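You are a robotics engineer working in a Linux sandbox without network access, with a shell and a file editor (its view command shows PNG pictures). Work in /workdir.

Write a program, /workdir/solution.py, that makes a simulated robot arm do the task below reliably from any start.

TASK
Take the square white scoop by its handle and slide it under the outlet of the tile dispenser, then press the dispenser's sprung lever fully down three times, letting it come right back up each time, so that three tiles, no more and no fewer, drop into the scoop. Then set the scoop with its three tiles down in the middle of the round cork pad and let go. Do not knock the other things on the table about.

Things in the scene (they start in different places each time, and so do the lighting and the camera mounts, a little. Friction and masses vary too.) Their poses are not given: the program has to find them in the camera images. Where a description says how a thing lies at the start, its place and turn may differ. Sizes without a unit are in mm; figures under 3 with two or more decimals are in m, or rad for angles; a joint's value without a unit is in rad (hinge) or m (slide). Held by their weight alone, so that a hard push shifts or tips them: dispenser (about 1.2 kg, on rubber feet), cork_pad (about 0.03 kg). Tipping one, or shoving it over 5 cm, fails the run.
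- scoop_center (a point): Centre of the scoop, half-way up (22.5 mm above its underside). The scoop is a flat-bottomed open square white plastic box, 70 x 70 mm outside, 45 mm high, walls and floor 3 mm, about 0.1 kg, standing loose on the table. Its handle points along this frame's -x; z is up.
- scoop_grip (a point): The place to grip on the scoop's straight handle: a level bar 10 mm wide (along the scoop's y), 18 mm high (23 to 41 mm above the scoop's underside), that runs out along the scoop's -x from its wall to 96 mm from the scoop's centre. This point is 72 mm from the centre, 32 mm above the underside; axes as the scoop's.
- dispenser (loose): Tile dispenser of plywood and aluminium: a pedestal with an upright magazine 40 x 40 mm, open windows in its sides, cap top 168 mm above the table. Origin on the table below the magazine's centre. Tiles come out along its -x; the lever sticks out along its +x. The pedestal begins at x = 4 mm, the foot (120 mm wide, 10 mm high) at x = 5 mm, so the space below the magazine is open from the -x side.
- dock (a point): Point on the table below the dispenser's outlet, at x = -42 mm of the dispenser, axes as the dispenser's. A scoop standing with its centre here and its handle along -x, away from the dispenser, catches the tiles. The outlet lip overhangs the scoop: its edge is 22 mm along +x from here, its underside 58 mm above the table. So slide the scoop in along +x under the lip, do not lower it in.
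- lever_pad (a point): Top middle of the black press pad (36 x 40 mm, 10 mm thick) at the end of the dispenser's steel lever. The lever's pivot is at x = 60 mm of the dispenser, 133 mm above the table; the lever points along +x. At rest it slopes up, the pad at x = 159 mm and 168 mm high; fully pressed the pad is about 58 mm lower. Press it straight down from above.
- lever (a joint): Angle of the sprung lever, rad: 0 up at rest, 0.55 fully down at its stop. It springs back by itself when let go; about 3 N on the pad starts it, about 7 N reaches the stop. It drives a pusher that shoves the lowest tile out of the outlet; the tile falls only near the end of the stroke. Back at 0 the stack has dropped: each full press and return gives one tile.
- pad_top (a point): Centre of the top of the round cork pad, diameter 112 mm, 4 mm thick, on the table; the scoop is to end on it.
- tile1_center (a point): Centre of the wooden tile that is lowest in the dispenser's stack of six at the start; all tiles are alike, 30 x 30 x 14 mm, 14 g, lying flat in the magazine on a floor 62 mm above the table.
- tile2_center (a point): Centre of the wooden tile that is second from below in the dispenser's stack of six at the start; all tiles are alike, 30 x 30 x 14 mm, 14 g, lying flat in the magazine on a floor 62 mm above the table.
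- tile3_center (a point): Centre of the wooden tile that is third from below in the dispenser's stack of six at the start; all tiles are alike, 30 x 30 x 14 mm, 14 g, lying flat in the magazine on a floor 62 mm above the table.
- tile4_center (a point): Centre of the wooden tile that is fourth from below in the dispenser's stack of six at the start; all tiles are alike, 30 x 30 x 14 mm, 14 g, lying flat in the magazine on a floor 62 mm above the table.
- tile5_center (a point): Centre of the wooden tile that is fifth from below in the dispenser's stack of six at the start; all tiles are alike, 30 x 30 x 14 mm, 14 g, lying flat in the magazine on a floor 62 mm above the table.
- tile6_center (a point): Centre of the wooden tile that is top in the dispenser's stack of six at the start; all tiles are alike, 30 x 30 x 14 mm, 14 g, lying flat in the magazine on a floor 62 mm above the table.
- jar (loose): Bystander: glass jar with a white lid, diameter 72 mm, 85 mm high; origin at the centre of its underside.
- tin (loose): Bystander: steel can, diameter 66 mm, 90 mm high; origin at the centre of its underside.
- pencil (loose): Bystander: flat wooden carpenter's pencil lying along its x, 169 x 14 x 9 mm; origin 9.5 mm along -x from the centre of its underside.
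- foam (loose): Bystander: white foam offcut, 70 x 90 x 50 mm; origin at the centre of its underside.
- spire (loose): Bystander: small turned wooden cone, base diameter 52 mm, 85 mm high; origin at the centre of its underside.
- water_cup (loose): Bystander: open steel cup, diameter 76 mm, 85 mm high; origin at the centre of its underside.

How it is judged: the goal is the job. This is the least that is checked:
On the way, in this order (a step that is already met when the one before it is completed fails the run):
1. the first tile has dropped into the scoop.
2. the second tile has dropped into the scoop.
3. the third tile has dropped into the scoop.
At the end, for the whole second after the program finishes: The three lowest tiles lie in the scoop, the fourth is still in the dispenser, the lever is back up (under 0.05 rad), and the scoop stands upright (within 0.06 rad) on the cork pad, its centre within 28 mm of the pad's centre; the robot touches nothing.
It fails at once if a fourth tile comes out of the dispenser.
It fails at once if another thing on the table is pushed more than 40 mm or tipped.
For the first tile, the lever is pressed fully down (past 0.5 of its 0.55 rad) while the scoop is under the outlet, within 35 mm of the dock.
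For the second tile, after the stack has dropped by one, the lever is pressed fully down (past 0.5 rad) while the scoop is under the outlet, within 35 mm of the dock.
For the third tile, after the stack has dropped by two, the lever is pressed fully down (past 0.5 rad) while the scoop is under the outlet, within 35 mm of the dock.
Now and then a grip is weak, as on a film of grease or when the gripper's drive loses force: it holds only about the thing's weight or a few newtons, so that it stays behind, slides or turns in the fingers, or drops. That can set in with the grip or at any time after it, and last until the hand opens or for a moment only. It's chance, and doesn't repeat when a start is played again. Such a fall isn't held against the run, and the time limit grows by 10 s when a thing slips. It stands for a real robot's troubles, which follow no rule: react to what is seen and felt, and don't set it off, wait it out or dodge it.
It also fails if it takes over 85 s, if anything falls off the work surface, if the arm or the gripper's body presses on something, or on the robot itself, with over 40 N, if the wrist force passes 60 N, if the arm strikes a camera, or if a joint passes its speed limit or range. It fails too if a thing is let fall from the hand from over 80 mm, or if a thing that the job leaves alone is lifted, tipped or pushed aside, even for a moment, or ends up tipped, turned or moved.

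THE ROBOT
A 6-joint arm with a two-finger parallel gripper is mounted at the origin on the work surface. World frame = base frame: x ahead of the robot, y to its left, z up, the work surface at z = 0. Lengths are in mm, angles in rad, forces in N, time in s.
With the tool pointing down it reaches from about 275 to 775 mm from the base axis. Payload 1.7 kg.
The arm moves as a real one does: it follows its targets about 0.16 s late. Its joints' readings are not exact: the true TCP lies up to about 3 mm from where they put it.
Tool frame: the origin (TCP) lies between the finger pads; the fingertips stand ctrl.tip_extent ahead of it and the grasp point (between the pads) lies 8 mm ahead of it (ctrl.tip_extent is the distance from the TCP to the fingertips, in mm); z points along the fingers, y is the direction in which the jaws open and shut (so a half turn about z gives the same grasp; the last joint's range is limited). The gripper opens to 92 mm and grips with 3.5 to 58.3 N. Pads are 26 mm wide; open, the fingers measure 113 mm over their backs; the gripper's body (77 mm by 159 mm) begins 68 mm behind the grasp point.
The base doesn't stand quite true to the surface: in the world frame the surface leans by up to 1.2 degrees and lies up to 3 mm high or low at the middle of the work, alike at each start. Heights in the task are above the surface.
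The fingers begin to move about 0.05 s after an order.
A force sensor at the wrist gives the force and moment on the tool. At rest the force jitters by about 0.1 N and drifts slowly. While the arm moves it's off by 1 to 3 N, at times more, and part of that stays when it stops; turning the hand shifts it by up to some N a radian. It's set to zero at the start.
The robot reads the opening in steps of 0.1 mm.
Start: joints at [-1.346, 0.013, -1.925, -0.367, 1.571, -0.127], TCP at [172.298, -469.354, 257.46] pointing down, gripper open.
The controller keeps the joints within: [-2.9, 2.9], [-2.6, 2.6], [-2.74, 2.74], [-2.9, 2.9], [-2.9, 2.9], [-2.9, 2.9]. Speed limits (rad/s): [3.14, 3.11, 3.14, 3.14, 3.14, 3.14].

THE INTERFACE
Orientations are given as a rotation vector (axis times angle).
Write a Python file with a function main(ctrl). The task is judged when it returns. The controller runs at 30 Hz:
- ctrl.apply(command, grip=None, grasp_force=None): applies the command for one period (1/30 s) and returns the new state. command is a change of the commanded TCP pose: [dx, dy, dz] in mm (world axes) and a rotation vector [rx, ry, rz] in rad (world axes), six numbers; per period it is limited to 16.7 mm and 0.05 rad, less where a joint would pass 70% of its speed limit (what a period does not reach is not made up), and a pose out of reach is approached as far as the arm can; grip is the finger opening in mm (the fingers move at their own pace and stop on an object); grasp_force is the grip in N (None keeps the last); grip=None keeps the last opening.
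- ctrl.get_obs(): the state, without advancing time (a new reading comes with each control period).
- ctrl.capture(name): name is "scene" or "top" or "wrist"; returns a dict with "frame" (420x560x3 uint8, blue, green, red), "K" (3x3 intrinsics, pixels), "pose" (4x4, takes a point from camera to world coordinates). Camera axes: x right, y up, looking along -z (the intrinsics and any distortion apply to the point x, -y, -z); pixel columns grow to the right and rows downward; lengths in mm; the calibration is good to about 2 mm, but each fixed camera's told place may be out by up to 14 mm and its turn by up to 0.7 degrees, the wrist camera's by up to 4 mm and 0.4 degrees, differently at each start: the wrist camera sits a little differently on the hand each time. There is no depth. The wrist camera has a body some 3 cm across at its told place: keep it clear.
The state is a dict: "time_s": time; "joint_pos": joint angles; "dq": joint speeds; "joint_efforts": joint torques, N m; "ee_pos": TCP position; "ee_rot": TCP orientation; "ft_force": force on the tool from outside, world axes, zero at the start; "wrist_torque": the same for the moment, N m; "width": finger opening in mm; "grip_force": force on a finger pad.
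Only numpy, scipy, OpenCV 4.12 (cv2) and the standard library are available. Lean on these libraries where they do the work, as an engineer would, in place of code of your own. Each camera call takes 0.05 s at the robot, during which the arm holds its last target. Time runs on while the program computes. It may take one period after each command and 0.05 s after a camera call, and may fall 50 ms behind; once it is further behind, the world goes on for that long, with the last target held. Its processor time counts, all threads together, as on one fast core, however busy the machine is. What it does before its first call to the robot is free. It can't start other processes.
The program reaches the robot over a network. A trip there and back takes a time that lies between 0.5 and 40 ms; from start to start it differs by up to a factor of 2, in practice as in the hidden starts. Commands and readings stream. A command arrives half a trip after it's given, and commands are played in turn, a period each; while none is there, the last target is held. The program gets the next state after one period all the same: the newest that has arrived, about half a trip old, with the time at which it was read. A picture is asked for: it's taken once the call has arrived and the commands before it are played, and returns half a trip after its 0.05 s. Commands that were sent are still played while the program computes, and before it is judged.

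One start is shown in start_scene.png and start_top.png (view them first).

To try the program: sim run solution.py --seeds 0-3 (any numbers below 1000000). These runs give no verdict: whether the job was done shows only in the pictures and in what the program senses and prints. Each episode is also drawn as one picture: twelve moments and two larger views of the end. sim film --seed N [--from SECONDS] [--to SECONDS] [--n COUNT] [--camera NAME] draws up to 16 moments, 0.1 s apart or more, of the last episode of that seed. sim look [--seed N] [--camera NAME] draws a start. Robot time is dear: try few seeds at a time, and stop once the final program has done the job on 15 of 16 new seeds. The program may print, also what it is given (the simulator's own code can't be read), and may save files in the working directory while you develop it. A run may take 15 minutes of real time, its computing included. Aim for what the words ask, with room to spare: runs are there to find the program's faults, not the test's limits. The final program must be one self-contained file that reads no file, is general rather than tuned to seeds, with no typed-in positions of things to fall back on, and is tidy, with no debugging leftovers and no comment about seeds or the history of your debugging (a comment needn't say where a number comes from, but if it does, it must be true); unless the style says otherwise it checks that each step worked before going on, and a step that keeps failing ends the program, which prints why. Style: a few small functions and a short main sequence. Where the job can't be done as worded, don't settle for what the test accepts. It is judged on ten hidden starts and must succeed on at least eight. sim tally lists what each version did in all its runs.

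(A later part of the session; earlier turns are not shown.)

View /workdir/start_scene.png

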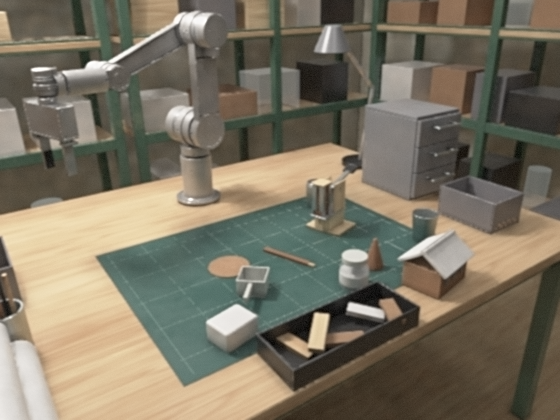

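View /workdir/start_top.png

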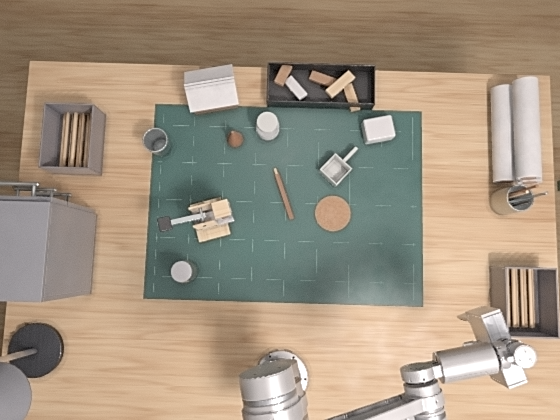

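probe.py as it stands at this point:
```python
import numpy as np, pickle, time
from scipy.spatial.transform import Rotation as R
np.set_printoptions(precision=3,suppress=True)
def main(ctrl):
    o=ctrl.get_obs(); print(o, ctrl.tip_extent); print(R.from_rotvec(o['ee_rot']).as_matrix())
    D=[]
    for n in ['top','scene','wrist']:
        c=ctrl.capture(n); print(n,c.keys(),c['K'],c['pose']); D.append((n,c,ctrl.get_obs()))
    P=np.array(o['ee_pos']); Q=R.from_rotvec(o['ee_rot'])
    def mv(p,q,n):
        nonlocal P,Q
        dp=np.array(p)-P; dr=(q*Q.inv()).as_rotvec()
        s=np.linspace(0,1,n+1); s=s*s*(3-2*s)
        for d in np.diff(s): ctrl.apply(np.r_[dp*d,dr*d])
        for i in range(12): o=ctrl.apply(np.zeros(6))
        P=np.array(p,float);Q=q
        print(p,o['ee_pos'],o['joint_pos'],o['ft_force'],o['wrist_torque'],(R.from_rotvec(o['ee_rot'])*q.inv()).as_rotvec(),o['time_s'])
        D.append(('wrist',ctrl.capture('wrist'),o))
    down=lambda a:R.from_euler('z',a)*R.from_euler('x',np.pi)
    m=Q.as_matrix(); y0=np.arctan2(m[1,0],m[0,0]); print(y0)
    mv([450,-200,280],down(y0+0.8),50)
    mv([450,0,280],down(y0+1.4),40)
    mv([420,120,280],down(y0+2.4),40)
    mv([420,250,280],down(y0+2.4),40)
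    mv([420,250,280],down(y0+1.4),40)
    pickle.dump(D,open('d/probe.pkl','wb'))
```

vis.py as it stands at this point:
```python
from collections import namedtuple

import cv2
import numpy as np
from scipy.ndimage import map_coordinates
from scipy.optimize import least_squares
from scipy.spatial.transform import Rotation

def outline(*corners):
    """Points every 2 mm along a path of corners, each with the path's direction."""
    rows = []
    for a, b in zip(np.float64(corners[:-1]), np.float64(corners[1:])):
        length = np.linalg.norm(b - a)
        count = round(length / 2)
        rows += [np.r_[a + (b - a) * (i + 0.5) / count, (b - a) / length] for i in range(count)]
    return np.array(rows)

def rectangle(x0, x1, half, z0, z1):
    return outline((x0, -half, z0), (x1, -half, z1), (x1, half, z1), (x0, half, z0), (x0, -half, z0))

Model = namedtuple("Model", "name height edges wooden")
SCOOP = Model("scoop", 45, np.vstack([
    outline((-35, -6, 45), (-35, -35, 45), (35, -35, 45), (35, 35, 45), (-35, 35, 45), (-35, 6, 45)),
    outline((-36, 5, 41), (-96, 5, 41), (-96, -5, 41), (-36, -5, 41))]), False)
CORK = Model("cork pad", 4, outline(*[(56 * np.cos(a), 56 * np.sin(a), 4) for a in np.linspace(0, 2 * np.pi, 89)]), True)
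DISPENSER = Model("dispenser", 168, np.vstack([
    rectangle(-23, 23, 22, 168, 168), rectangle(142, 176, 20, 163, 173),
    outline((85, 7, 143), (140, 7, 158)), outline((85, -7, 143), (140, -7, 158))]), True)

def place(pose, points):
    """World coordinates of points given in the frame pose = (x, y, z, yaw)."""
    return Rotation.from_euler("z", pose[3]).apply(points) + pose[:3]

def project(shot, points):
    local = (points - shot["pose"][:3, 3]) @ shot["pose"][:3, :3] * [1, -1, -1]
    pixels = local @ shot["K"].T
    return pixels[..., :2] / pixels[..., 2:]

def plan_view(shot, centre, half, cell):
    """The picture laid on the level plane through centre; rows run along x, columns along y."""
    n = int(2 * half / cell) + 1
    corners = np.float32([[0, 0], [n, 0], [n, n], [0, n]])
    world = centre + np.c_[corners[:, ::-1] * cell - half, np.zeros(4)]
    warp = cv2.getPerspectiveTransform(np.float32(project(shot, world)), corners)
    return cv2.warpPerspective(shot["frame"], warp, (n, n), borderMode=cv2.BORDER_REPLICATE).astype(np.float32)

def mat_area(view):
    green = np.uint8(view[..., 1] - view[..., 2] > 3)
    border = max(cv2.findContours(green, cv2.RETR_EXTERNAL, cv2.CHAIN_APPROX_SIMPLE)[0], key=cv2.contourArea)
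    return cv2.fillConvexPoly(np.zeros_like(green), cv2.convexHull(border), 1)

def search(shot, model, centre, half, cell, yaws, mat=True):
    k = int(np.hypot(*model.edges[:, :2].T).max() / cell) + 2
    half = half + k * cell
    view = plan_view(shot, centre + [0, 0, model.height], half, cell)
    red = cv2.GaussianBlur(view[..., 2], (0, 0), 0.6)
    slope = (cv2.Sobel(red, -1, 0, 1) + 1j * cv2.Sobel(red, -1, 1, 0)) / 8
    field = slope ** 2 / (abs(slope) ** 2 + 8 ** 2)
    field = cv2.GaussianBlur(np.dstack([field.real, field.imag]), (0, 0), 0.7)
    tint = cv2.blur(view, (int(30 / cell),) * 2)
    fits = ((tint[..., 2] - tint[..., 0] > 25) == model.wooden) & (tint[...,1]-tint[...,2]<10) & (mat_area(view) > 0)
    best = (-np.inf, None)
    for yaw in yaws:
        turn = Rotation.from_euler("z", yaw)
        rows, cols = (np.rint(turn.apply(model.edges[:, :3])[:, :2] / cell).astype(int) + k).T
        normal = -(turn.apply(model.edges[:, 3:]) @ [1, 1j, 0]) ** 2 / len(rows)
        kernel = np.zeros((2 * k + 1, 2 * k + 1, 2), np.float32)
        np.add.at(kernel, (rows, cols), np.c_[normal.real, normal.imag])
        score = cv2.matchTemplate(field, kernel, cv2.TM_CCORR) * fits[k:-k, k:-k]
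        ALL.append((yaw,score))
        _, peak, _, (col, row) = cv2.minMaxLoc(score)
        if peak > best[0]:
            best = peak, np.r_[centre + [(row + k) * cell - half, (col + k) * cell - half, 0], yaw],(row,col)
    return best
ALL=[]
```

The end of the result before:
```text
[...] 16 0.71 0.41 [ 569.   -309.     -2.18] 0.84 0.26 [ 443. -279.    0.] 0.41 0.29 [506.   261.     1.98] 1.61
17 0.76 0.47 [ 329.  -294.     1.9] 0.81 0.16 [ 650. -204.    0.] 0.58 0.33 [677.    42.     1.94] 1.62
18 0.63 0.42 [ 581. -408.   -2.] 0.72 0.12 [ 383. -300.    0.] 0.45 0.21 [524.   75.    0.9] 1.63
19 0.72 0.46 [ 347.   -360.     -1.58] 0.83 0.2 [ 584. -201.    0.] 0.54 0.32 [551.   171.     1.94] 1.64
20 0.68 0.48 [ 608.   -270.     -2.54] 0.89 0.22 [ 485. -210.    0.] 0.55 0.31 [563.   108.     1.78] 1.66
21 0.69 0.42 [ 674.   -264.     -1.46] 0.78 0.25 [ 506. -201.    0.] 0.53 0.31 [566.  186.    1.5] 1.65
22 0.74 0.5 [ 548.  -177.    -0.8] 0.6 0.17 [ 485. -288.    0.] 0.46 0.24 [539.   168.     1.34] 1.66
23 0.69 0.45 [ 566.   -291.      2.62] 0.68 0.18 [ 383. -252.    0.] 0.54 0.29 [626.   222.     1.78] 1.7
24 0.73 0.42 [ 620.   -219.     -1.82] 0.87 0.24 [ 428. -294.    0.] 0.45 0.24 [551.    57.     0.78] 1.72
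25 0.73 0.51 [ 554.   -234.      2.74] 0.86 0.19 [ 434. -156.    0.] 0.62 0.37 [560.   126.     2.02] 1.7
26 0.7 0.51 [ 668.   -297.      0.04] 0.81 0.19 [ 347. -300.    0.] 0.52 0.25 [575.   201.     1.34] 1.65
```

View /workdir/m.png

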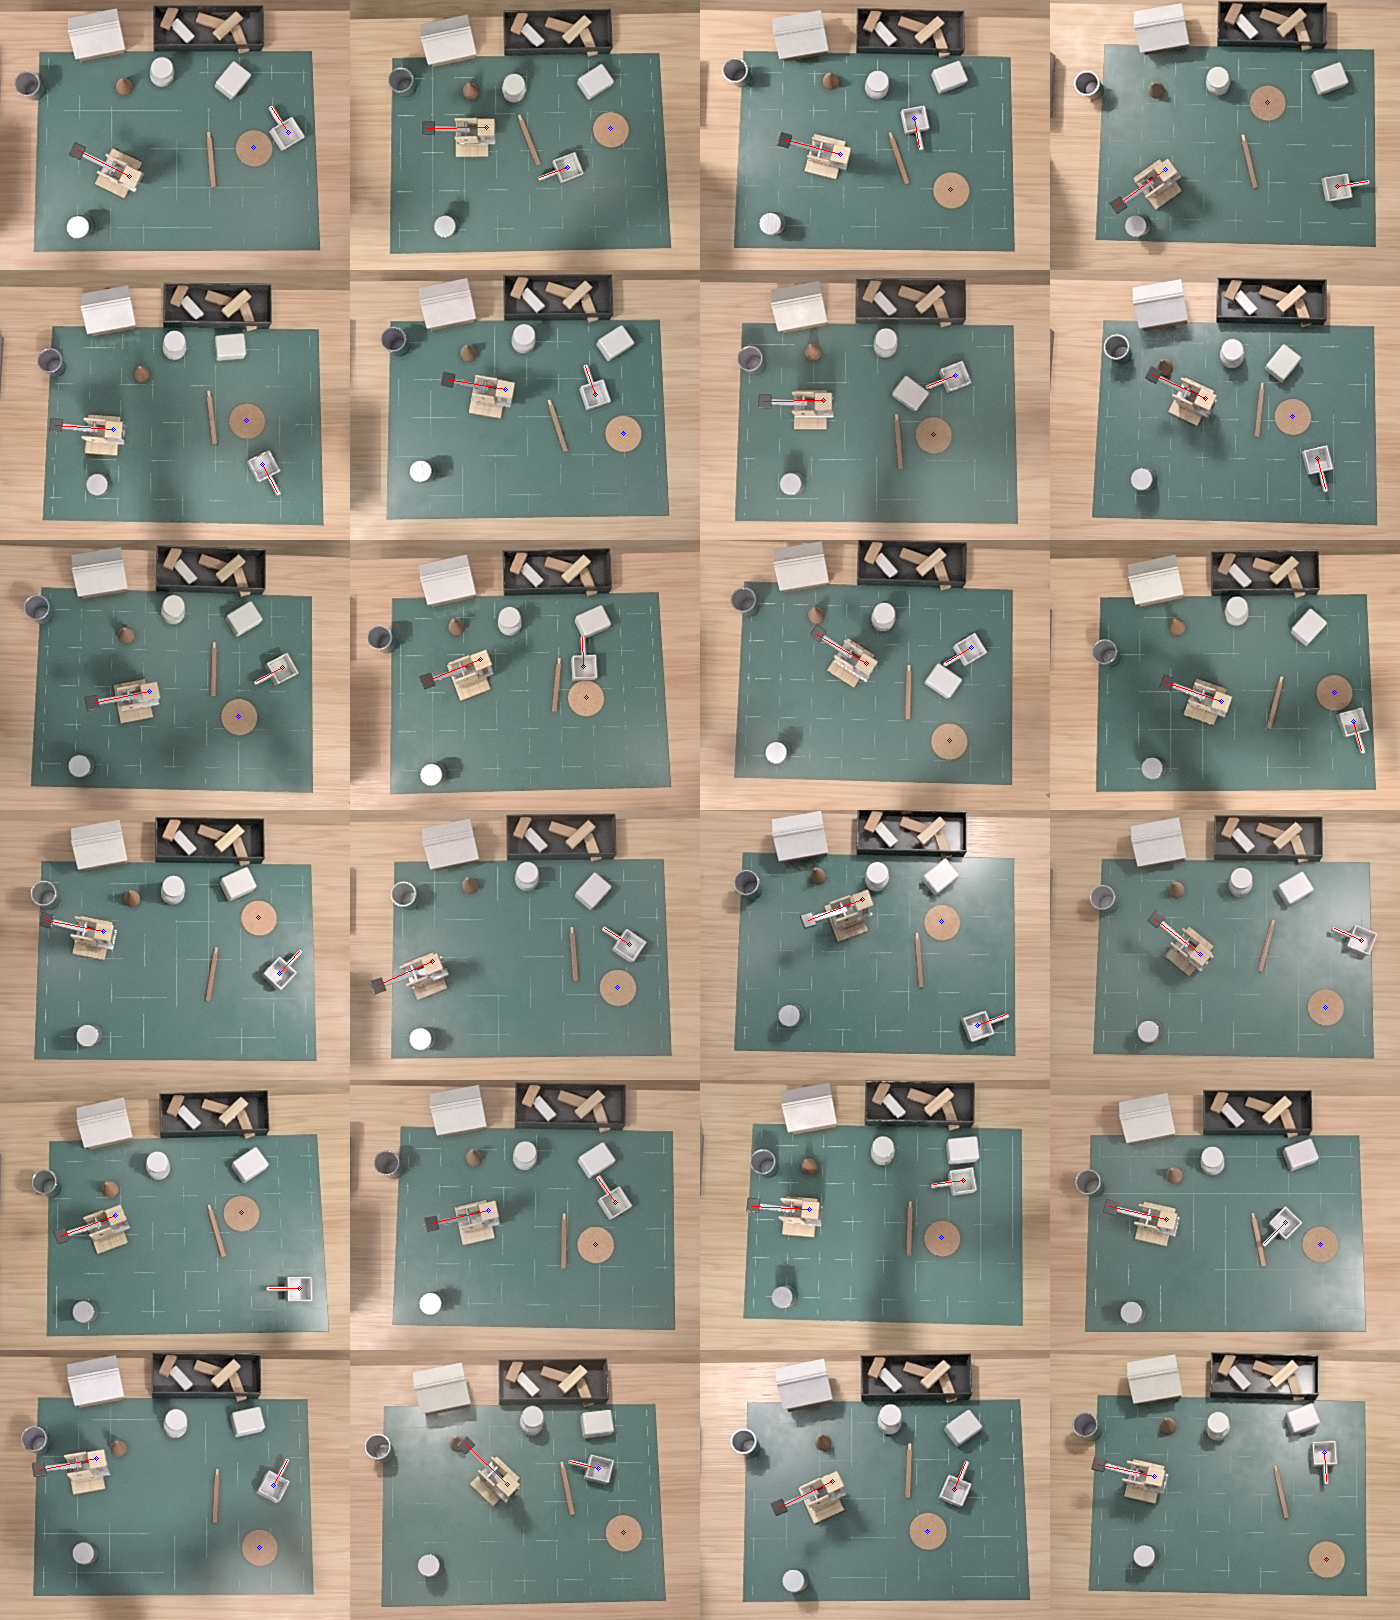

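```bash
cd /workdir; python3 - <<'E'
s=open('vis.py').read()
s=s.replace("        ALL.append((yaw,score))\n","").replace(",(row,col)\n","\n").replace("ALL=[]\n","")
s=s.replace(" & (mat_area(view) > 0)"," & ((mat_area(view) > 0) if mat else True)")
s+='''
PENCIL = Model("pencil", 9, rectangle(-82, 82, 7, 9, 9), True)

def edge_points(shot, edges, pose, reach):
    """For each model edge point: the sharpest picture edge across it, its normal, and whether there is one."""
    at = project(shot, place(pose, edges[:, :3]))
    along = project(shot, place(pose, edges[:, :3] + edges[:, 3:])) - at
    normal = along[:, ::-1] * [1, -1] / np.linalg.norm(along, axis=1, keepdims=True)
    steps = np.arange(-reach - 0.75, reach + 0.8, 0.25)
    probes = at[:, None] + steps[:, None] * normal[:, None]
    red = map_coordinates(shot["frame"][..., 2], [probes[..., 1], probes[..., 0]], float, order=1, cval=np.nan)
    contrast = np.nan_to_num(abs(red[:, 6:] - red[:, :-6]))
    return at + steps[3:-3][contrast.argmax(1), None] * normal, normal, contrast.max(1) > 8

def refine(shot, edges, pose):
    for reach in (5, 3, 2):
        seen, normal, clear = edge_points(shot, edges, pose, reach)
        misfit = lambda p: ((project(shot, place(p, edges[:, :3])) - seen) * normal).sum(1) * clear
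        pose = least_squares(misfit, pose, loss="cauchy", f_scale=0.7, x_scale=[1, 1, 1, 0.01], max_nfev=12).x
    return np.mean(clear & (abs(misfit(pose)) < 1)), pose
'''
open('vis.py','w').write(s)
E
cat vis.py > probe.py; cat >> probe.py <<'E'
import pickle
LOG=[];SH=[]
def orient(p): return Rotation.from_euler("ZYX",[p[3],-p[4],np.pi])
class Arm:
    def __init__(s,ctrl):
        s.ctrl=ctrl; s.state=ctrl.get_obs(); y,t,_=Rotation.from_rotvec(s.state['ee_rot']).as_euler('ZYX'); s.target=np.r_[s.state['ee_pos'],y,-t]; s.tag=''
    def step(s,t,**k):
        s.state=s.ctrl.apply(np.r_[t[:3]-s.target[:3],(orient(t)*orient(s.target).inv()).as_rotvec()],**k); s.target=np.array(t,float); LOG.append((s.tag,s.target,s.state))
    def wait(s,T,**k):
        for i in range(round(T*30)): s.step(s.target,**k)
    def move(s,g,v=250,stop=None,lin=False):
        a=s.target; d=np.array(g)-a; T=max(np.linalg.norm(d[:3])/v,abs(d[3:]).max()/.9,.4)
        for u in np.linspace(0,1,int(T*30)+2)[1:]:
            s.step(a+d*(u if lin else u*u*(3-2*u)))
            if stop and stop(): return
    def shot(s,n):
        s.wait(.4); c=s.ctrl.capture('wrist'); SH.append((n,c,s.state)); return c
def at(p,x,z,tilt=.15): return np.r_[place(p,[x,0,z]),p[3],tilt]
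def main(ctrl):
    np.set_printoptions(precision=3,suppress=True)
    top=ctrl.capture('top'); SH.append(('top',top,None)); A=Arm(ctrl); c=np.array([500.,0,0])
    sc=search(top,SCOOP,c,420,3,np.arange(-np.pi,np.pi,.06))[1]; ck=search(top,CORK,c,420,3,[0])[1]; dp=search(top,DISPENSER,c,420,3,np.arange(0,np.pi,.04))[1]
    def loc(m,g):
        s=A.shot(m.name); q,p=search(s,m,g[:3],40,1.5,g[3]+np.arange(-.12,.13,.03)); q2,p2=refine(s,m.edges,p); print(m.name,g,q,p,q2,p2,A.state['time_s']); return p2
    try:
        A.move(at(ck,-70,200)); ck=loc(CORK,ck)
        A.move(np.r_[A.target[:2],290,A.target[3:]]);A.move(at(dp,70,290)); dp=loc(DISPENSER,dp)
        A.move(at(dp,-120,240)); A.shot('f'); A.move(at(dp,-130,130,.5)); A.shot('f')
        A.wait(.1,grip=40);A.move(at(sc,-73,130)); sc=loc(SCOOP,sc); A.move(at(sc,-73,130)); sc=loc(SCOOP,sc)
        A.tag='grasp';A.move(at(sc,-73,40),100);A.wait(.2);A.wait(.8,grip=0,grasp_force=40);A.shot('held')
        A.tag='carry';A.move(at(sc,-73,65),60);A.shot('lift'); A.move(at(dp,-145,65),120);A.shot('pre')
        A.tag='down';A.move(at(dp,-145,47),50);A.wait(.3); f=A.state['ft_force'][2]
        A.move(at(dp,-145,33),8,lambda:A.state['ft_force'][2]-f>2.5,True);A.wait(.4); z=A.state['ee_pos'][2]-dp[2];print('touch',z);A.shot('t')
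        A.tag='slide';A.move(at(dp,-145,z+5));A.move(at(dp,-115,z+5),40);A.move(at(dp,-115,z+1.5));A.wait(.3);A.wait(.6,grip=40);A.move(at(dp,-115,130));A.shot('docked')
        for k in range(3):
            A.tag='go';A.move(at(dp,-115,230));A.wait(.05,grip=0);A.move(at(dp,161,230,0));A.move(at(dp,161,200,0));A.shot('lever'); f=A.state['ft_force'][2]
            A.tag='press%d'%k;A.move(at(dp,161,145,0),40,lambda:A.state['ft_force'][2]-f>10,True);A.move(at(dp,161,122,0),8,lambda:A.state['ft_force'][2]-f>9.5,True);A.shot('down')
            A.move(at(dp,161,230,0),100);A.tag='go';A.wait(.05,grip=40);A.move(at(dp,-115,230));A.shot('tiles');SH.append(('top',ctrl.capture('top'),None))
            if k!=1: A.move(at(dp,-130,130,.5)); A.shot('f')
    finally: pickle.dump((LOG,SH,sc,dp,ck),open('d/p2.pkl','wb'))
E
sim run probe.py --seeds 0
cat > show.py <<'E'
import cv2,numpy as np
def sheet(ims,cols=4,f=.8,name='m.png'):
    ims=[cv2.resize(i,None,fx=f,fy=f,interpolation=cv2.INTER_AREA) for i in ims]
    while len(ims)%cols: ims.append(ims[0]*0)
    cv2.imwrite(name,np.vstack([np.hstack(ims[i:i+cols]) for i in range(0,len(ims),cols)]))
E
python3 -c "
from show import *;import pickle
L,S,*_=pickle.load(open('d/p2.pkl','rb'));sheet([s[1]['frame'] for s in S if s[0]!='top'])
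import matplotlib"
```

View /workdir/m.png

```text
seed 0: ran (57.78 s, 1.21 s of it while the program computed)
  peaks (forces smoothed over 0.04 s; joint_speed as a share of its limit): {'wrist_N': 14.04, 'joint_speed': 0.58}
  printed:
    cork pad [ 536. -237.    0.    0.] 0.8311285972595215 [ 527.5  -239.5     0.      0.03] 0.9943181818181818 [ 527.873 -240.161    4.285    0.035] 3.2
    dispenser [440.   132.     0.     1.12] 0.5817642211914062 [430.   126.5    0.     1.12] 0.7321428571428571 [429.12  126.59    2.462   1.115] 5.825
    scoop [ 575.    -336.       0.      -2.602] 0.7879311442375183 [ 572.5   -332.5      0.      -2.602] 0.9545454545454546 [ 572.212 -332.496   10.115   -2.596] 12.7333
    scoop [ 572.212 -332.496   10.115   -2.596] 0.8392552733421326 [ 572.712 -331.996   10.115   -2.596] 0.9545454545454546 [ 572.265 -332.513   10.233   -2.596] 13.6333
    touch 41.18583159313304
seed 0 drawn, picture: /workdir/pics/film_2_0.png
1 run
Traceback (most recent call last):
  File "<string>", line 4, in <module>
    import matplotlib
ModuleNotFoundError: No module named 'matplotlib'
```

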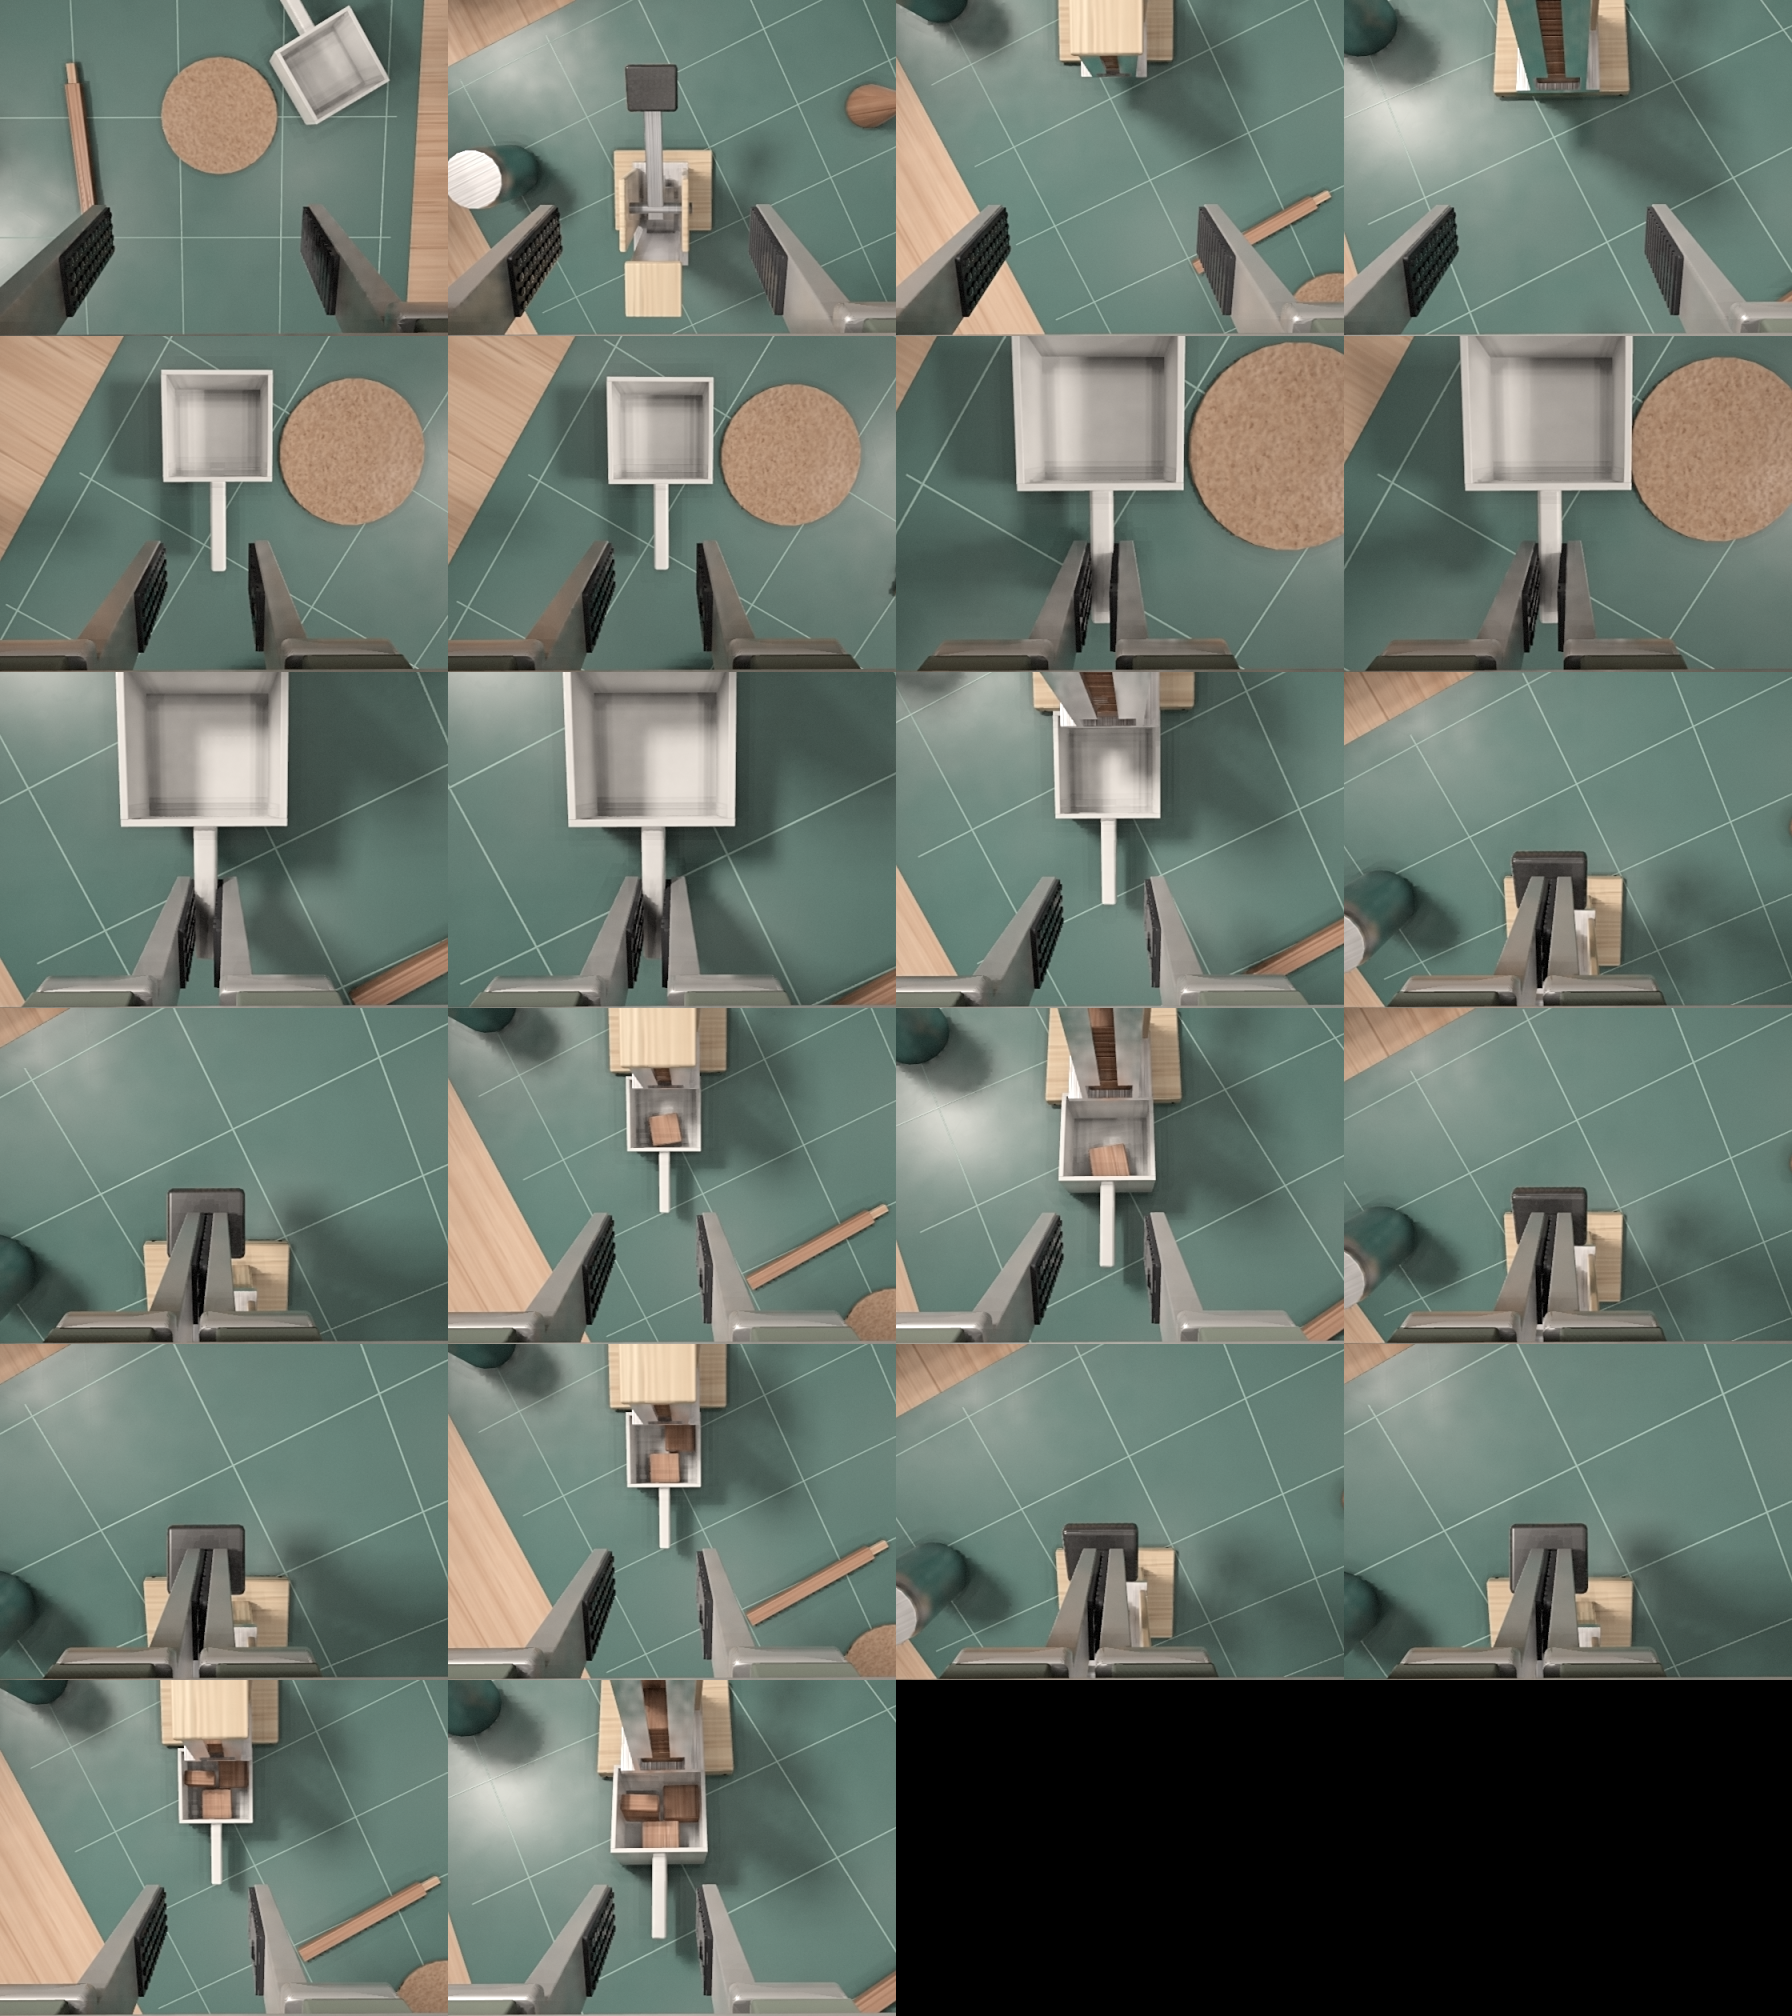

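```bash
cd /workdir; cat > t4.py <<'E'
import pickle,numpy as np
from scipy.spatial.transform import Rotation as R
from scipy.optimize import least_squares
np.set_printoptions(precision=3,suppress=True,linewidth=200)
L,S,sc,dp,ck=pickle.load(open('d/p2.pkl','rb'))
for i,(tag,t,s) in enumerate(L):
    if (tag in('grasp','carry','slide') and i%5==0) or (tag in('down','press0') and i%2==0):
        print(tag,'%.2f %.1f %.1f'%(s['time_s'],t[2],s['ee_pos'][2]),s['ft_force'].round(1),R.from_rotvec(s['ee_rot']).inv().apply(s['wrist_torque']),round(s['width'],1),round(s['grip_force'],1))
q=np.array([s['joint_pos'] for _,_,s in L]);p=np.array([s['ee_pos'] for _,_,s in L]);z=R.from_rotvec([s['ee_rot'] for _,_,s in L]).apply([0,0,1])
def f(k):
    w=p-k[0]*z; c,s=np.cos(q[:,0]),np.sin(q[:,0]); u=w[:,0]*c+w[:,1]*s; v=-w[:,0]*s+w[:,1]*c
    a=q[:,1];b=a-q[:,2];d=b+q[:,3]
    e=k[2]+(k[3]+1j*k[4])*np.exp(1j*a)+(k[5]+1j*k[6])*np.exp(1j*b)+(k[7]+1j*k[8])*np.exp(1j*d)-(w[:,2]+1j*u)
    return np.r_[v-k[1],e.real,e.imag]
r=least_squares(f,[250,60,250,400,0,400,0,100,0]);print(r.x,abs(r.fun).max())
E
python3 t4.py
```

```text
grasp 13.82 134.8 140.3 [-0.  -0.6 -0.2] [ 0.011 -0.099  0.003] 40.0 0.0
grasp 13.99 116.8 137.8 [-0.7 -0.1  2. ] [-0.005 -0.085 -0.006] 40.0 0.0
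grasp 14.16 92.7 117.6 [0.  1.  0.3] [-0.002 -0.09  -0.007] 40.0 0.0
grasp 14.32 69.2 91.6 [ 0.2  0.  -0.4] [ 0.006 -0.09  -0.007] 40.0 0.0
grasp 14.49 53.3 68.7 [0.3 0.1 0.2] [ 0.007 -0.098 -0.015] 40.0 0.0
grasp 14.66 50.2 53.6 [-0.2 -0.6 -0.9] [ 0.001 -0.111 -0.01 ] 40.0 0.0
grasp 14.82 50.2 51.0 [ 0.  -0.3  0. ] [ 0.003 -0.095 -0.005] 40.0 0.0
grasp 14.99 50.2 51.2 [ 0.4 -0.4 -0.2] [ 0.01  -0.095 -0.011] 13.2 0.0
grasp 15.16 50.2 51.4 [-0.4 -0.2  1.7] [-0.021  0.11   0.055] 9.8 39.9
grasp 15.32 50.2 51.4 [-0.3 -0.3  1.7] [-0.021  0.11   0.04 ] 9.8 39.9
grasp 15.49 50.2 51.3 [-0.2  0.   2.4] [-0.046  0.09   0.041] 9.8 39.9
grasp 15.66 50.2 51.2 [0.4 0.7 3.8] [-0.079  0.039  0.045] 9.8 39.9
grasp 15.82 50.2 51.2 [0.3 0.7 3.8] [-0.079  0.034  0.049] 9.8 39.9
grasp 15.99 50.2 51.1 [0.2 0.2 5.5] [0.071 0.228 0.042] 9.8 39.9
carry 16.22 58.5 51.1 [0.2 0.3 5.5] [0.068 0.227 0.047] 9.8 39.9
carry 16.38 71.9 53.8 [-0.8 -1.  -2.2] [-0.022 -0.195 -0.008] 9.8 39.9
carry 16.55 75.2 69.3 [-0.2 -0.2 -1.1] [-0.001 -0.178 -0.009] 9.8 39.9
carry 16.72 75.2 75.5 [ 0.   0.1 -1.2] [-0.003 -0.175 -0.01 ] 9.8 39.9
carry 16.88 75.2 75.2 [ 0.3 -0.3 -1.4] [-0.003 -0.182 -0.008] 9.8 39.9
carry 17.11 75.2 75.2 [ 0.2 -0.2 -1.2] [-0.009 -0.178 -0.01 ] 9.8 39.9
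carry 17.27 75.1 76.5 [ 0.8 -1.  -1.1] [ 0.041 -0.176 -0.008] 9.8 39.9
carry 17.44 74.9 75.6 [ 0.1 -1.2 -2.5] [ 0.025 -0.164  0.003] 9.8 39.9
carry 17.61 74.7 75.5 [ 0.8  0.7 -1.9] [ 0.003 -0.177 -0.004] 9.8 39.9
carry 17.77 74.4 75.2 [-0.2  0.  -1.8] [ 0.009 -0.187 -0.004] 9.8 39.9
carry 17.94 74.1 75.0 [0.2 1.  0.1] [ 0.01  -0.185 -0.004] 9.8 39.9
carry 18.11 73.7 74.6 [-0.4 -0.2 -1.5] [ 0.013 -0.174 -0.001] 9.8 39.9
carry 18.27 73.3 74.3 [ 0.5 -0.7 -0.8] [ 0.021 -0.187 -0.005] 9.8 39.9
carry 18.44 72.9 73.9 [-1.6  1.  -0.4] [ 0.005 -0.175 -0.001] 9.8 39.9
carry 18.61 72.5 73.5 [-0.5  2.1 -1.8] [-0.005 -0.185  0.001] 9.8 39.9
carry 18.77 72.0 73.0 [ 0.7 -0.2  0.8] [ 0.006 -0.184 -0.   ] 9.8 39.9
carry 18.94 71.5 72.5 [ 0.4  1.2 -1.2] [-0.005 -0.183 -0.001] 9.8 39.9
carry 19.11 71.1 72.0 [-1.5 -0.9 -1.2] [ 0.015 -0.19   0.001] 9.8 39.9
carry 19.27 70.6 71.5 [-2.3 -0.2 -1.6] [ 0.006 -0.189 -0.002] 9.8 39.9
carry 19.44 70.1 71.0 [-1.1  0.7 -1.9] [-0.002 -0.183 -0.006] 9.8 39.9
carry 19.61 69.7 70.5 [ 0.1  1.2 -2.8] [ 0.017 -0.192 -0.003] 9.8 39.9
carry 19.77 69.3 70.1 [-0.3 -0.2 -1.1] [ 0.004 -0.195 -0.003] 9.8 39.9
carry 19.94 68.9 69.7 [-1.5 -1.4 -1.5] [ 0.019 -0.2   -0.   ] 9.8 39.9
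carry 20.11 68.5 70.1 [ 0.6 -2.2 -1.2] [ 0.013 -0.203 -0.012] 9.8 39.9
carry 20.27 68.2 70.1 [ 0.1 -1.8 -1.4] [ 0.017 -0.2   -0.005] 9.8 39.9
carry 20.44 68.0 69.8 [-0.9  0.4 -0.2] [ 0.015 -0.19  -0.004] 9.8 39.9
carry 20.61 67.7 69.5 [ 0.5 -0.4 -1.9] [ 0.028 -0.189  0.004] 9.8 39.9
carry 20.77 67.6 69.4 [-1.7 -1.4 -0.8] [ 0.026 -0.185 -0.004] 9.8 39.9
carry 20.94 67.5 69.2 [-1.6 -1.7 -1.5] [ 0.025 -0.184 -0.011] 9.8 39.9
carry 21.11 67.5 68.8 [ 0.2 -0.6 -0.6] [ 0.022 -0.186 -0.017] 9.8 39.9
carry 21.27 67.5 68.3 [-0.6 -0.5 -0.7] [ 0.02  -0.187 -0.011] 9.8 39.9
carry 21.44 67.5 68.1 [-0.8 -0.5 -0.6] [ 0.016 -0.188 -0.002] 9.8 39.9
down 21.57 67.2 68.0 [-0.5 -0.3 -1. ] [ 0.02  -0.179 -0.013] 9.8 39.9
down 21.63 65.0 68.0 [-0.6 -0.5 -1. ] [ 0.019 -0.184 -0.002] 9.8 39.9
down 21.70 61.5 68.0 [-1.  -0.6 -1.1] [ 0.038 -0.203 -0.001] 9.8 39.9
down 21.77 57.4 67.8 [-0.3  0.3  0. ] [ 0.007 -0.16  -0.003] 9.8 39.9
down 21.83 53.5 65.4 [ 0.6 -0.2 -0.1] [ 0.009 -0.183 -0.001] 9.8 39.9
down 21.90 50.6 60.9 [-0.9 -0.7 -0.3] [ 0.016 -0.194  0.004] 9.8 39.9
down 21.97 49.5 56.3 [-1.4 -0.  -0.9] [ 0.028 -0.195 -0.016] 9.8 39.9
down 22.03 49.5 52.5 [-1.2 -0.3 -0.8] [ 0.024 -0.194 -0.002] 9.8 39.9
down 22.10 49.5 50.2 [-0.7 -1.1 -0.7] [ 0.022 -0.202 -0.006] 9.8 39.9
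down 22.17 49.5 49.5 [-0.8 -0.6 -1.4] [ 0.014 -0.194 -0.01 ] 9.8 39.9
down 22.23 49.5 49.9 [-1.  -0.8 -0.7] [ 0.014 -0.186 -0.008] 9.8 39.9
down 22.30 49.2 50.1 [-0.7 -0.3 -1.1] [ 0.015 -0.184 -0.   ] 9.8 39.9
down 22.37 48.7 50.2 [-0.8 -0.2 -1. ] [ 0.018 -0.192 -0.008] 9.8 39.9
down 22.43 48.1 50.1 [-0.6 -0.2 -0.9] [ 0.019 -0.18  -0.01 ] 9.8 39.9
down 22.50 47.6 49.6 [-0.9 -0.5 -0.9] [ 0.019 -0.19  -0.006] 9.8 39.9
down 22.57 47.1 48.9 [-0.8 -0.6 -0.8] [ 0.018 -0.194 -0.003] 9.8 39.9
down 22.63 46.6 48.3 [-1.  -1.  -1.1] [ 0.01  -0.193  0.003] 9.8 39.9
down 22.70 46.0 47.7 [-0.7 -0.6 -1. ] [ 0.01  -0.198 -0.01 ] 9.8 39.9
down 22.77 45.5 47.2 [-0.7 -0.8 -0.9] [ 0.01  -0.18  -0.007] 9.8 39.9
down 22.83 45.0 46.7 [-0.3 -0.3 -1.2] [ 0.014 -0.185 -0.012] 9.8 39.9
down 22.90 44.4 46.2 [-0.6 -0.2 -1. ] [ 0.013 -0.181 -0.007] 9.8 39.9
down 22.97 43.9 45.7 [-1.  -0.7 -1.1] [ 0.011 -0.19  -0.008] 9.8 39.9
down 23.03 43.4 45.2 [-0.9 -0.7 -0.8] [ 0.015 -0.197 -0.008] 9.8 39.9
down 23.10 42.9 44.6 [-0.8 -0.7 -0.8] [ 0.006 -0.208 -0.007] 9.8 39.9
down 23.17 42.3 44.2 [-1.7 -0.6  1.5] [ 0.089 -0.072 -0.039] 9.8 39.9
down 23.23 42.1 44.0 [-2.2 -0.4  3.7] [ 0.154  0.048 -0.06 ] 9.8 39.9
down 23.30 42.1 43.8 [-2.9 -0.5  6.8] [ 0.223  0.183 -0.095] 9.8 39.9
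down 23.37 42.1 43.6 [-3.2 -0.3  8.3] [ 0.275  0.261 -0.118] 9.8 40.0
down 23.43 42.1 43.6 [-3.4 -0.2  8.3] [ 0.293  0.312 -0.131] 9.8 40.0
down 23.50 42.1 43.6 [-3.4 -0.2  8.1] [ 0.296  0.303 -0.123] 9.8 40.0
down 23.57 42.1 43.6 [-3.5 -0.3  8.1] [ 0.335  0.27  -0.132] 9.8 39.9
down 23.63 42.1 43.6 [-3.7 -0.4  8.2] [ 0.361  0.262 -0.139] 9.8 39.9
down 23.70 42.1 43.6 [-3.1 -0.1  7.9] [ 0.277  0.335 -0.12 ] 9.8 39.9
down 23.77 42.1 43.6 [-3.2 -0.1  7.8] [ 0.282  0.331 -0.133] 9.8 39.9
down 23.83 42.1 43.6 [-3.2 -0.2  7.9] [ 0.287  0.332 -0.13 ] 9.8 39.9
down 23.90 42.1 43.6 [-3.2 -0.1  7.9] [ 0.288  0.33  -0.128] 9.8 39.9
down 23.97 42.1 43.6 [-3.2 -0.1  7.8] [ 0.283  0.32  -0.126] 9.8 39.9
slide 24.23 44.2 43.6 [-3.3 -0.2  7.8] [ 0.287  0.327 -0.134] 9.8 39.9
slide 24.40 47.8 44.2 [-0.4 -0.9  0.5] [-0.118 -0.065  0.001] 9.8 39.9
slide 24.57 48.6 48.1 [-0.4 -0.2 -0.3] [ 0.015 -0.175 -0.009] 9.8 39.9
slide 24.73 48.6 49.3 [-1.7 -0.9 -1.1] [ 0.027 -0.211 -0.006] 9.8 39.9
slide 24.90 48.6 49.9 [-1.3 -0.4 -1.2] [ 0.026 -0.209 -0.008] 9.8 39.9
slide 25.07 48.6 50.0 [-0.2 -0.8 -1.5] [ 0.01  -0.2    0.001] 9.8 39.9
slide 25.23 48.6 49.3 [-0.2 -1.8 -0.9] [ 0.021 -0.199 -0.01 ] 9.8 39.9
slide 25.40 47.9 49.2 [-0.6 -0.6 -0.9] [ 0.009 -0.187 -0.002] 9.8 39.9
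slide 25.57 45.9 47.6 [-0.6 -1.  -1.2] [ 0.028 -0.199 -0.006] 9.8 39.9
slide 25.73 45.1 46.0 [-1.3 -0.6 -0.4] [ 0.02  -0.191 -0.006] 9.8 39.9
slide 25.90 45.1 45.3 [-0.8 -0.7 -0.7] [ 0.014 -0.195 -0.003] 9.8 39.9
slide 26.07 45.1 45.6 [-0.8 -1.   0.1] [ 0.034 -0.141 -0.019] 10.1 2.9
slide 26.23 45.1 45.8 [-0.7 -0.9  0.3] [ 0.017 -0.119 -0.009] 37.2 0.0
slide 26.40 45.1 45.8 [-0.7 -0.9  0.3] [ 0.028 -0.114 -0.007] 39.9 0.0
slide 26.57 45.1 45.7 [-0.8 -0.9  0.3] [ 0.024 -0.113 -0.008] 40.0 0.0
slide 26.73 64.9 45.8 [-0.7 -1.4 -0. ] [-0.003 -0.113 -0.012] 40.0 0.0
slide 26.90 112.7 63.4 [-1.6 -0.1 -2.4] [ 0.004 -0.113 -0.005] 40.0 0.0
slide 27.07 132.5 111.1 [ 1.2 -0.7  0.7] [ 0.009 -0.101 -0.006] 40.0 0.0
slide 27.23 132.5 134.3 [-0.4 -0.4  0.2] [ 0.009 -0.097 -0.007] 40.0 0.0
slide 27.40 132.5 131.6 [-0.5 -0.7 -0.1] [ 0.011 -0.102 -0.011] 40.0 0.0
press0 30.08 199.8 203.2 [-0.6 -0.5 -0.1] [ 0.021 -0.001 -0.018] 0.5 0.0
press0 30.15 197.2 203.2 [-1.  -0.5  0.5] [ 0.017  0.003 -0.017] 0.5 0.0
press0 30.22 194.6 202.2 [-0.7 -0.7  0.3] [ 0.025  0.002 -0.012] 0.5 0.0
press0 30.28 192.0 199.6 [ 0.1 -0.5  0.3] [ 0.017 -0.004 -0.003] 0.5 0.0
press0 30.35 189.4 196.4 [-0.2 -0.6 -1. ] [ 0.003 -0.003 -0.003] 0.5 0.0
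press0 30.42 186.7 193.3 [-0.1 -1.1 -0.2] [ 0.009 -0.012 -0.014] 0.5 0.0
press0 30.48 184.1 190.6 [-0.7 -0.7  1.2] [ 0.015  0.044 -0.01 ] 0.5 0.8
press0 30.55 181.5 188.7 [-1.4  0.5  2.5] [ 0.29   0.275 -0.03 ] 0.5 1.0
press0 30.62 178.9 186.5 [-0.9  0.7  2.4] [ 0.124  0.349 -0.024] 0.5 1.1
press0 30.68 176.3 184.1 [-0.4  0.9  3.6] [ 0.017  0.449 -0.027] 0.5 1.3
press0 30.75 173.7 181.4 [-0.7  2.   3.5] [-0.018  0.492 -0.013] 0.5 1.4
press0 30.82 171.0 178.7 [0.8 1.2 4. ] [-0.051  0.547 -0.018] 0.5 1.5
press0 30.88 168.4 176.0 [0.8 1.6 3.9] [-0.102  0.612 -0.019] 0.5 1.6
press0 30.95 165.8 173.3 [0.6 1.7 5. ] [-0.09   0.681 -0.022] 0.5 1.7
press0 31.02 163.2 170.6 [1.1 2.3 4. ] [-0.12   0.745 -0.028] 0.5 1.8
press0 31.08 160.6 167.9 [1.7 2.2 4.3] [-0.139  0.809 -0.026] 0.5 1.9
press0 31.15 157.9 165.3 [1.7 2.7 4.4] [-0.151  0.865 -0.033] 0.5 2.0
press0 31.22 155.3 162.6 [2.6 3.2 4.5] [-0.169  0.953 -0.029] 0.5 2.1
press0 31.28 152.7 160.0 [2.5 4.5 3.9] [-0.21  1.05 -0.03] 0.5 2.3
press0 31.35 150.1 157.5 [2.  3.6 5.7] [-0.07   0.979 -0.046] 0.5 2.8
press0 31.42 147.5 155.0 [1.8 3.5 5.7] [-0.08   1.016 -0.042] 0.5 2.9
press0 31.48 146.9 152.5 [1.3 3.4 6.6] [-0.12   0.942 -0.034] 0.5 2.9
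press0 31.55 146.4 150.1 [3.  3.2 6.1] [-0.331  0.944 -0.049] 0.5 2.9
press0 31.62 145.9 148.6 [2.7 2.3 6.1] [-0.419  0.822 -0.05 ] 0.5 2.9
press0 31.68 145.3 147.8 [2.8 2.  6.1] [-0.409  0.676 -0.044] 0.5 3.0
press0 31.75 144.8 147.3 [2.4 1.6 6.3] [-0.409  0.586 -0.043] 0.5 3.0
press0 31.82 144.3 146.7 [2.7 1.3 6.4] [-0.387  0.54  -0.043] 0.5 3.0
press0 31.88 143.8 146.2 [2.2 1.2 6.2] [-0.397  0.505 -0.047] 0.5 3.0
press0 31.95 143.2 145.6 [2.  0.8 6.1] [-0.407  0.453 -0.052] 0.5 3.1
press0 32.02 142.7 145.1 [2.2 0.8 6.6] [-0.4    0.425 -0.045] 0.5 3.1
press0 32.08 142.2 144.6 [2.2 0.5 6.5] [-0.414  0.363 -0.041] 0.5 3.1
press0 32.15 141.6 144.0 [2.  0.1 6.8] [-0.425  0.301 -0.041] 0.5 3.2
press0 32.22 141.1 143.4 [ 1.9 -0.2  6.6] [-0.423  0.241 -0.045] 0.5 3.2
press0 32.28 140.6 142.9 [ 2.  -0.4  6.5] [-0.433  0.186 -0.039] 0.5 3.3
press0 32.35 140.1 142.3 [ 1.5 -0.7  6.5] [-0.427  0.118 -0.038] 0.5 3.3
press0 32.42 139.5 141.8 [ 1.5 -0.9  7.1] [-0.446  0.065 -0.041] 0.5 3.3
press0 32.48 139.0 141.3 [ 1.5 -0.9  7.3] [-0.456 -0.017 -0.046] 0.5 3.4
press0 32.55 138.5 140.7 [ 1.2 -1.7  7. ] [-0.468 -0.084 -0.041] 0.5 3.5
press0 32.62 137.9 140.1 [ 1.2 -2.4  7.3] [-0.471 -0.176 -0.034] 0.5 3.5
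press0 32.68 137.4 139.5 [ 1.  -2.5  7.5] [-0.465 -0.251 -0.042] 0.5 3.6
press0 32.75 136.9 139.0 [ 1.1 -2.8  7.9] [-0.462 -0.313 -0.04 ] 0.5 3.6
press0 32.82 136.4 138.5 [ 0.6 -3.4  8. ] [-0.458 -0.398 -0.041] 0.5 3.7
press0 32.88 135.8 137.8 [ 0.4 -3.8  7.7] [-0.457 -0.481 -0.044] 0.5 3.8
press0 32.95 135.3 137.3 [ 0.1 -3.9  7.9] [-0.456 -0.572 -0.042] 0.5 3.8
press0 33.02 134.8 136.8 [-0.  -4.   8.1] [-0.468 -0.585 -0.034] 0.5 3.9
press0 33.08 134.2 136.3 [ 0.1 -3.7  8.4] [-0.467 -0.584 -0.039] 0.5 3.9
press0 33.15 133.7 135.8 [ 0.3 -4.   8.2] [-0.432 -0.682 -0.041] 0.5 3.9
press0 33.22 133.2 135.2 [ 0.7 -3.4  8.4] [-0.464 -0.55  -0.039] 0.5 4.0
press0 33.28 132.7 134.6 [-0.1 -2.8  8.2] [-0.279 -0.556 -0.022] 0.5 4.0
press0 33.35 132.4 134.3 [-1.6 -1.8 10.7] [ 0.163 -0.422 -0.001] 0.5 5.2
press0 33.42 132.4 134.2 [-2.6 -0.7 11.9] [ 0.352 -0.307  0.01 ] 0.5 5.4
press0 33.48 132.4 134.2 [-2.8  0.1 12.1] [ 0.435 -0.264  0.01 ] 0.5 5.6
press0 33.55 132.4 134.1 [-3.1 -0.  12.1] [ 0.477 -0.274  0.019] 0.5 5.7
press0 33.62 132.4 134.2 [-3.1  0.  11.9] [ 0.5   -0.258  0.014] 0.5 5.6
press0 33.68 132.4 134.1 [-3.2 -0.  12. ] [ 0.505 -0.267  0.005] 0.5 5.6
press0 33.81 132.7 134.1 [-3.2  0.  12. ] [ 0.515 -0.269  0.022] 0.5 5.6
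press0 33.88 135.0 134.1 [-3.2 -0.  11.9] [ 0.506 -0.267  0.017] 0.5 5.6
press0 33.94 139.4 134.1 [-3.3  0.  11.9] [ 0.519 -0.261  0.025] 0.5 5.6
press0 34.01 145.4 134.1 [ 0.6 -0.8 14.3] [-0.229 -0.074 -0.024] 0.5 6.8
press0 34.08 152.8 135.4 [5.5 1.2 5.9] [-0.956  0.762 -0.079] 0.5 3.0
press0 34.14 161.3 139.3 [4.1 2.3 4.6] [-0.471  0.976 -0.059] 0.5 2.6
press0 34.21 170.4 145.4 [1.9 3.3 3.6] [-0.2    0.952 -0.049] 0.5 2.3
press0 34.27 180.0 153.1 [1.4 3.3 3.7] [ 0.004  0.906 -0.029] 0.5 2.1
press0 34.34 189.7 161.5 [-0.1  0.7  2.2] [ 0.068  0.277 -0.021] 0.5 1.5
press0 34.41 199.1 169.9 [-1.7 -3.8  1.7] [-0.137 -0.482  0.014] 0.5 1.1
press0 34.48 207.9 178.6 [-1.3 -2.   1.3] [ 0.019 -0.368  0.003] 0.5 0.8
press0 34.54 215.9 187.8 [-2.6 -0.4  1.5] [ 0.042 -0.266  0.007] 0.5 0.6
press0 34.61 222.7 196.9 [-1.8 -1.7 -0. ] [ 0.012  0.005 -0.009] 0.5 0.0
press0 34.67 227.9 205.3 [-0.8 -0.3  0.5] [ 0.034 -0.004 -0.007] 0.5 0.0
press0 34.74 231.3 212.6 [-0.4 -0.7  1.1] [ 0.013 -0.006 -0.011] 0.5 0.0
press0 34.81 232.5 218.8 [-0.6  0.3  0.2] [ 0.013 -0.003 -0.018] 0.5 0.0
[205.01  63.24 259.58 315.61   0.   313.52  -0.   199.34   0.  ] 4.547473508864641e-13
```

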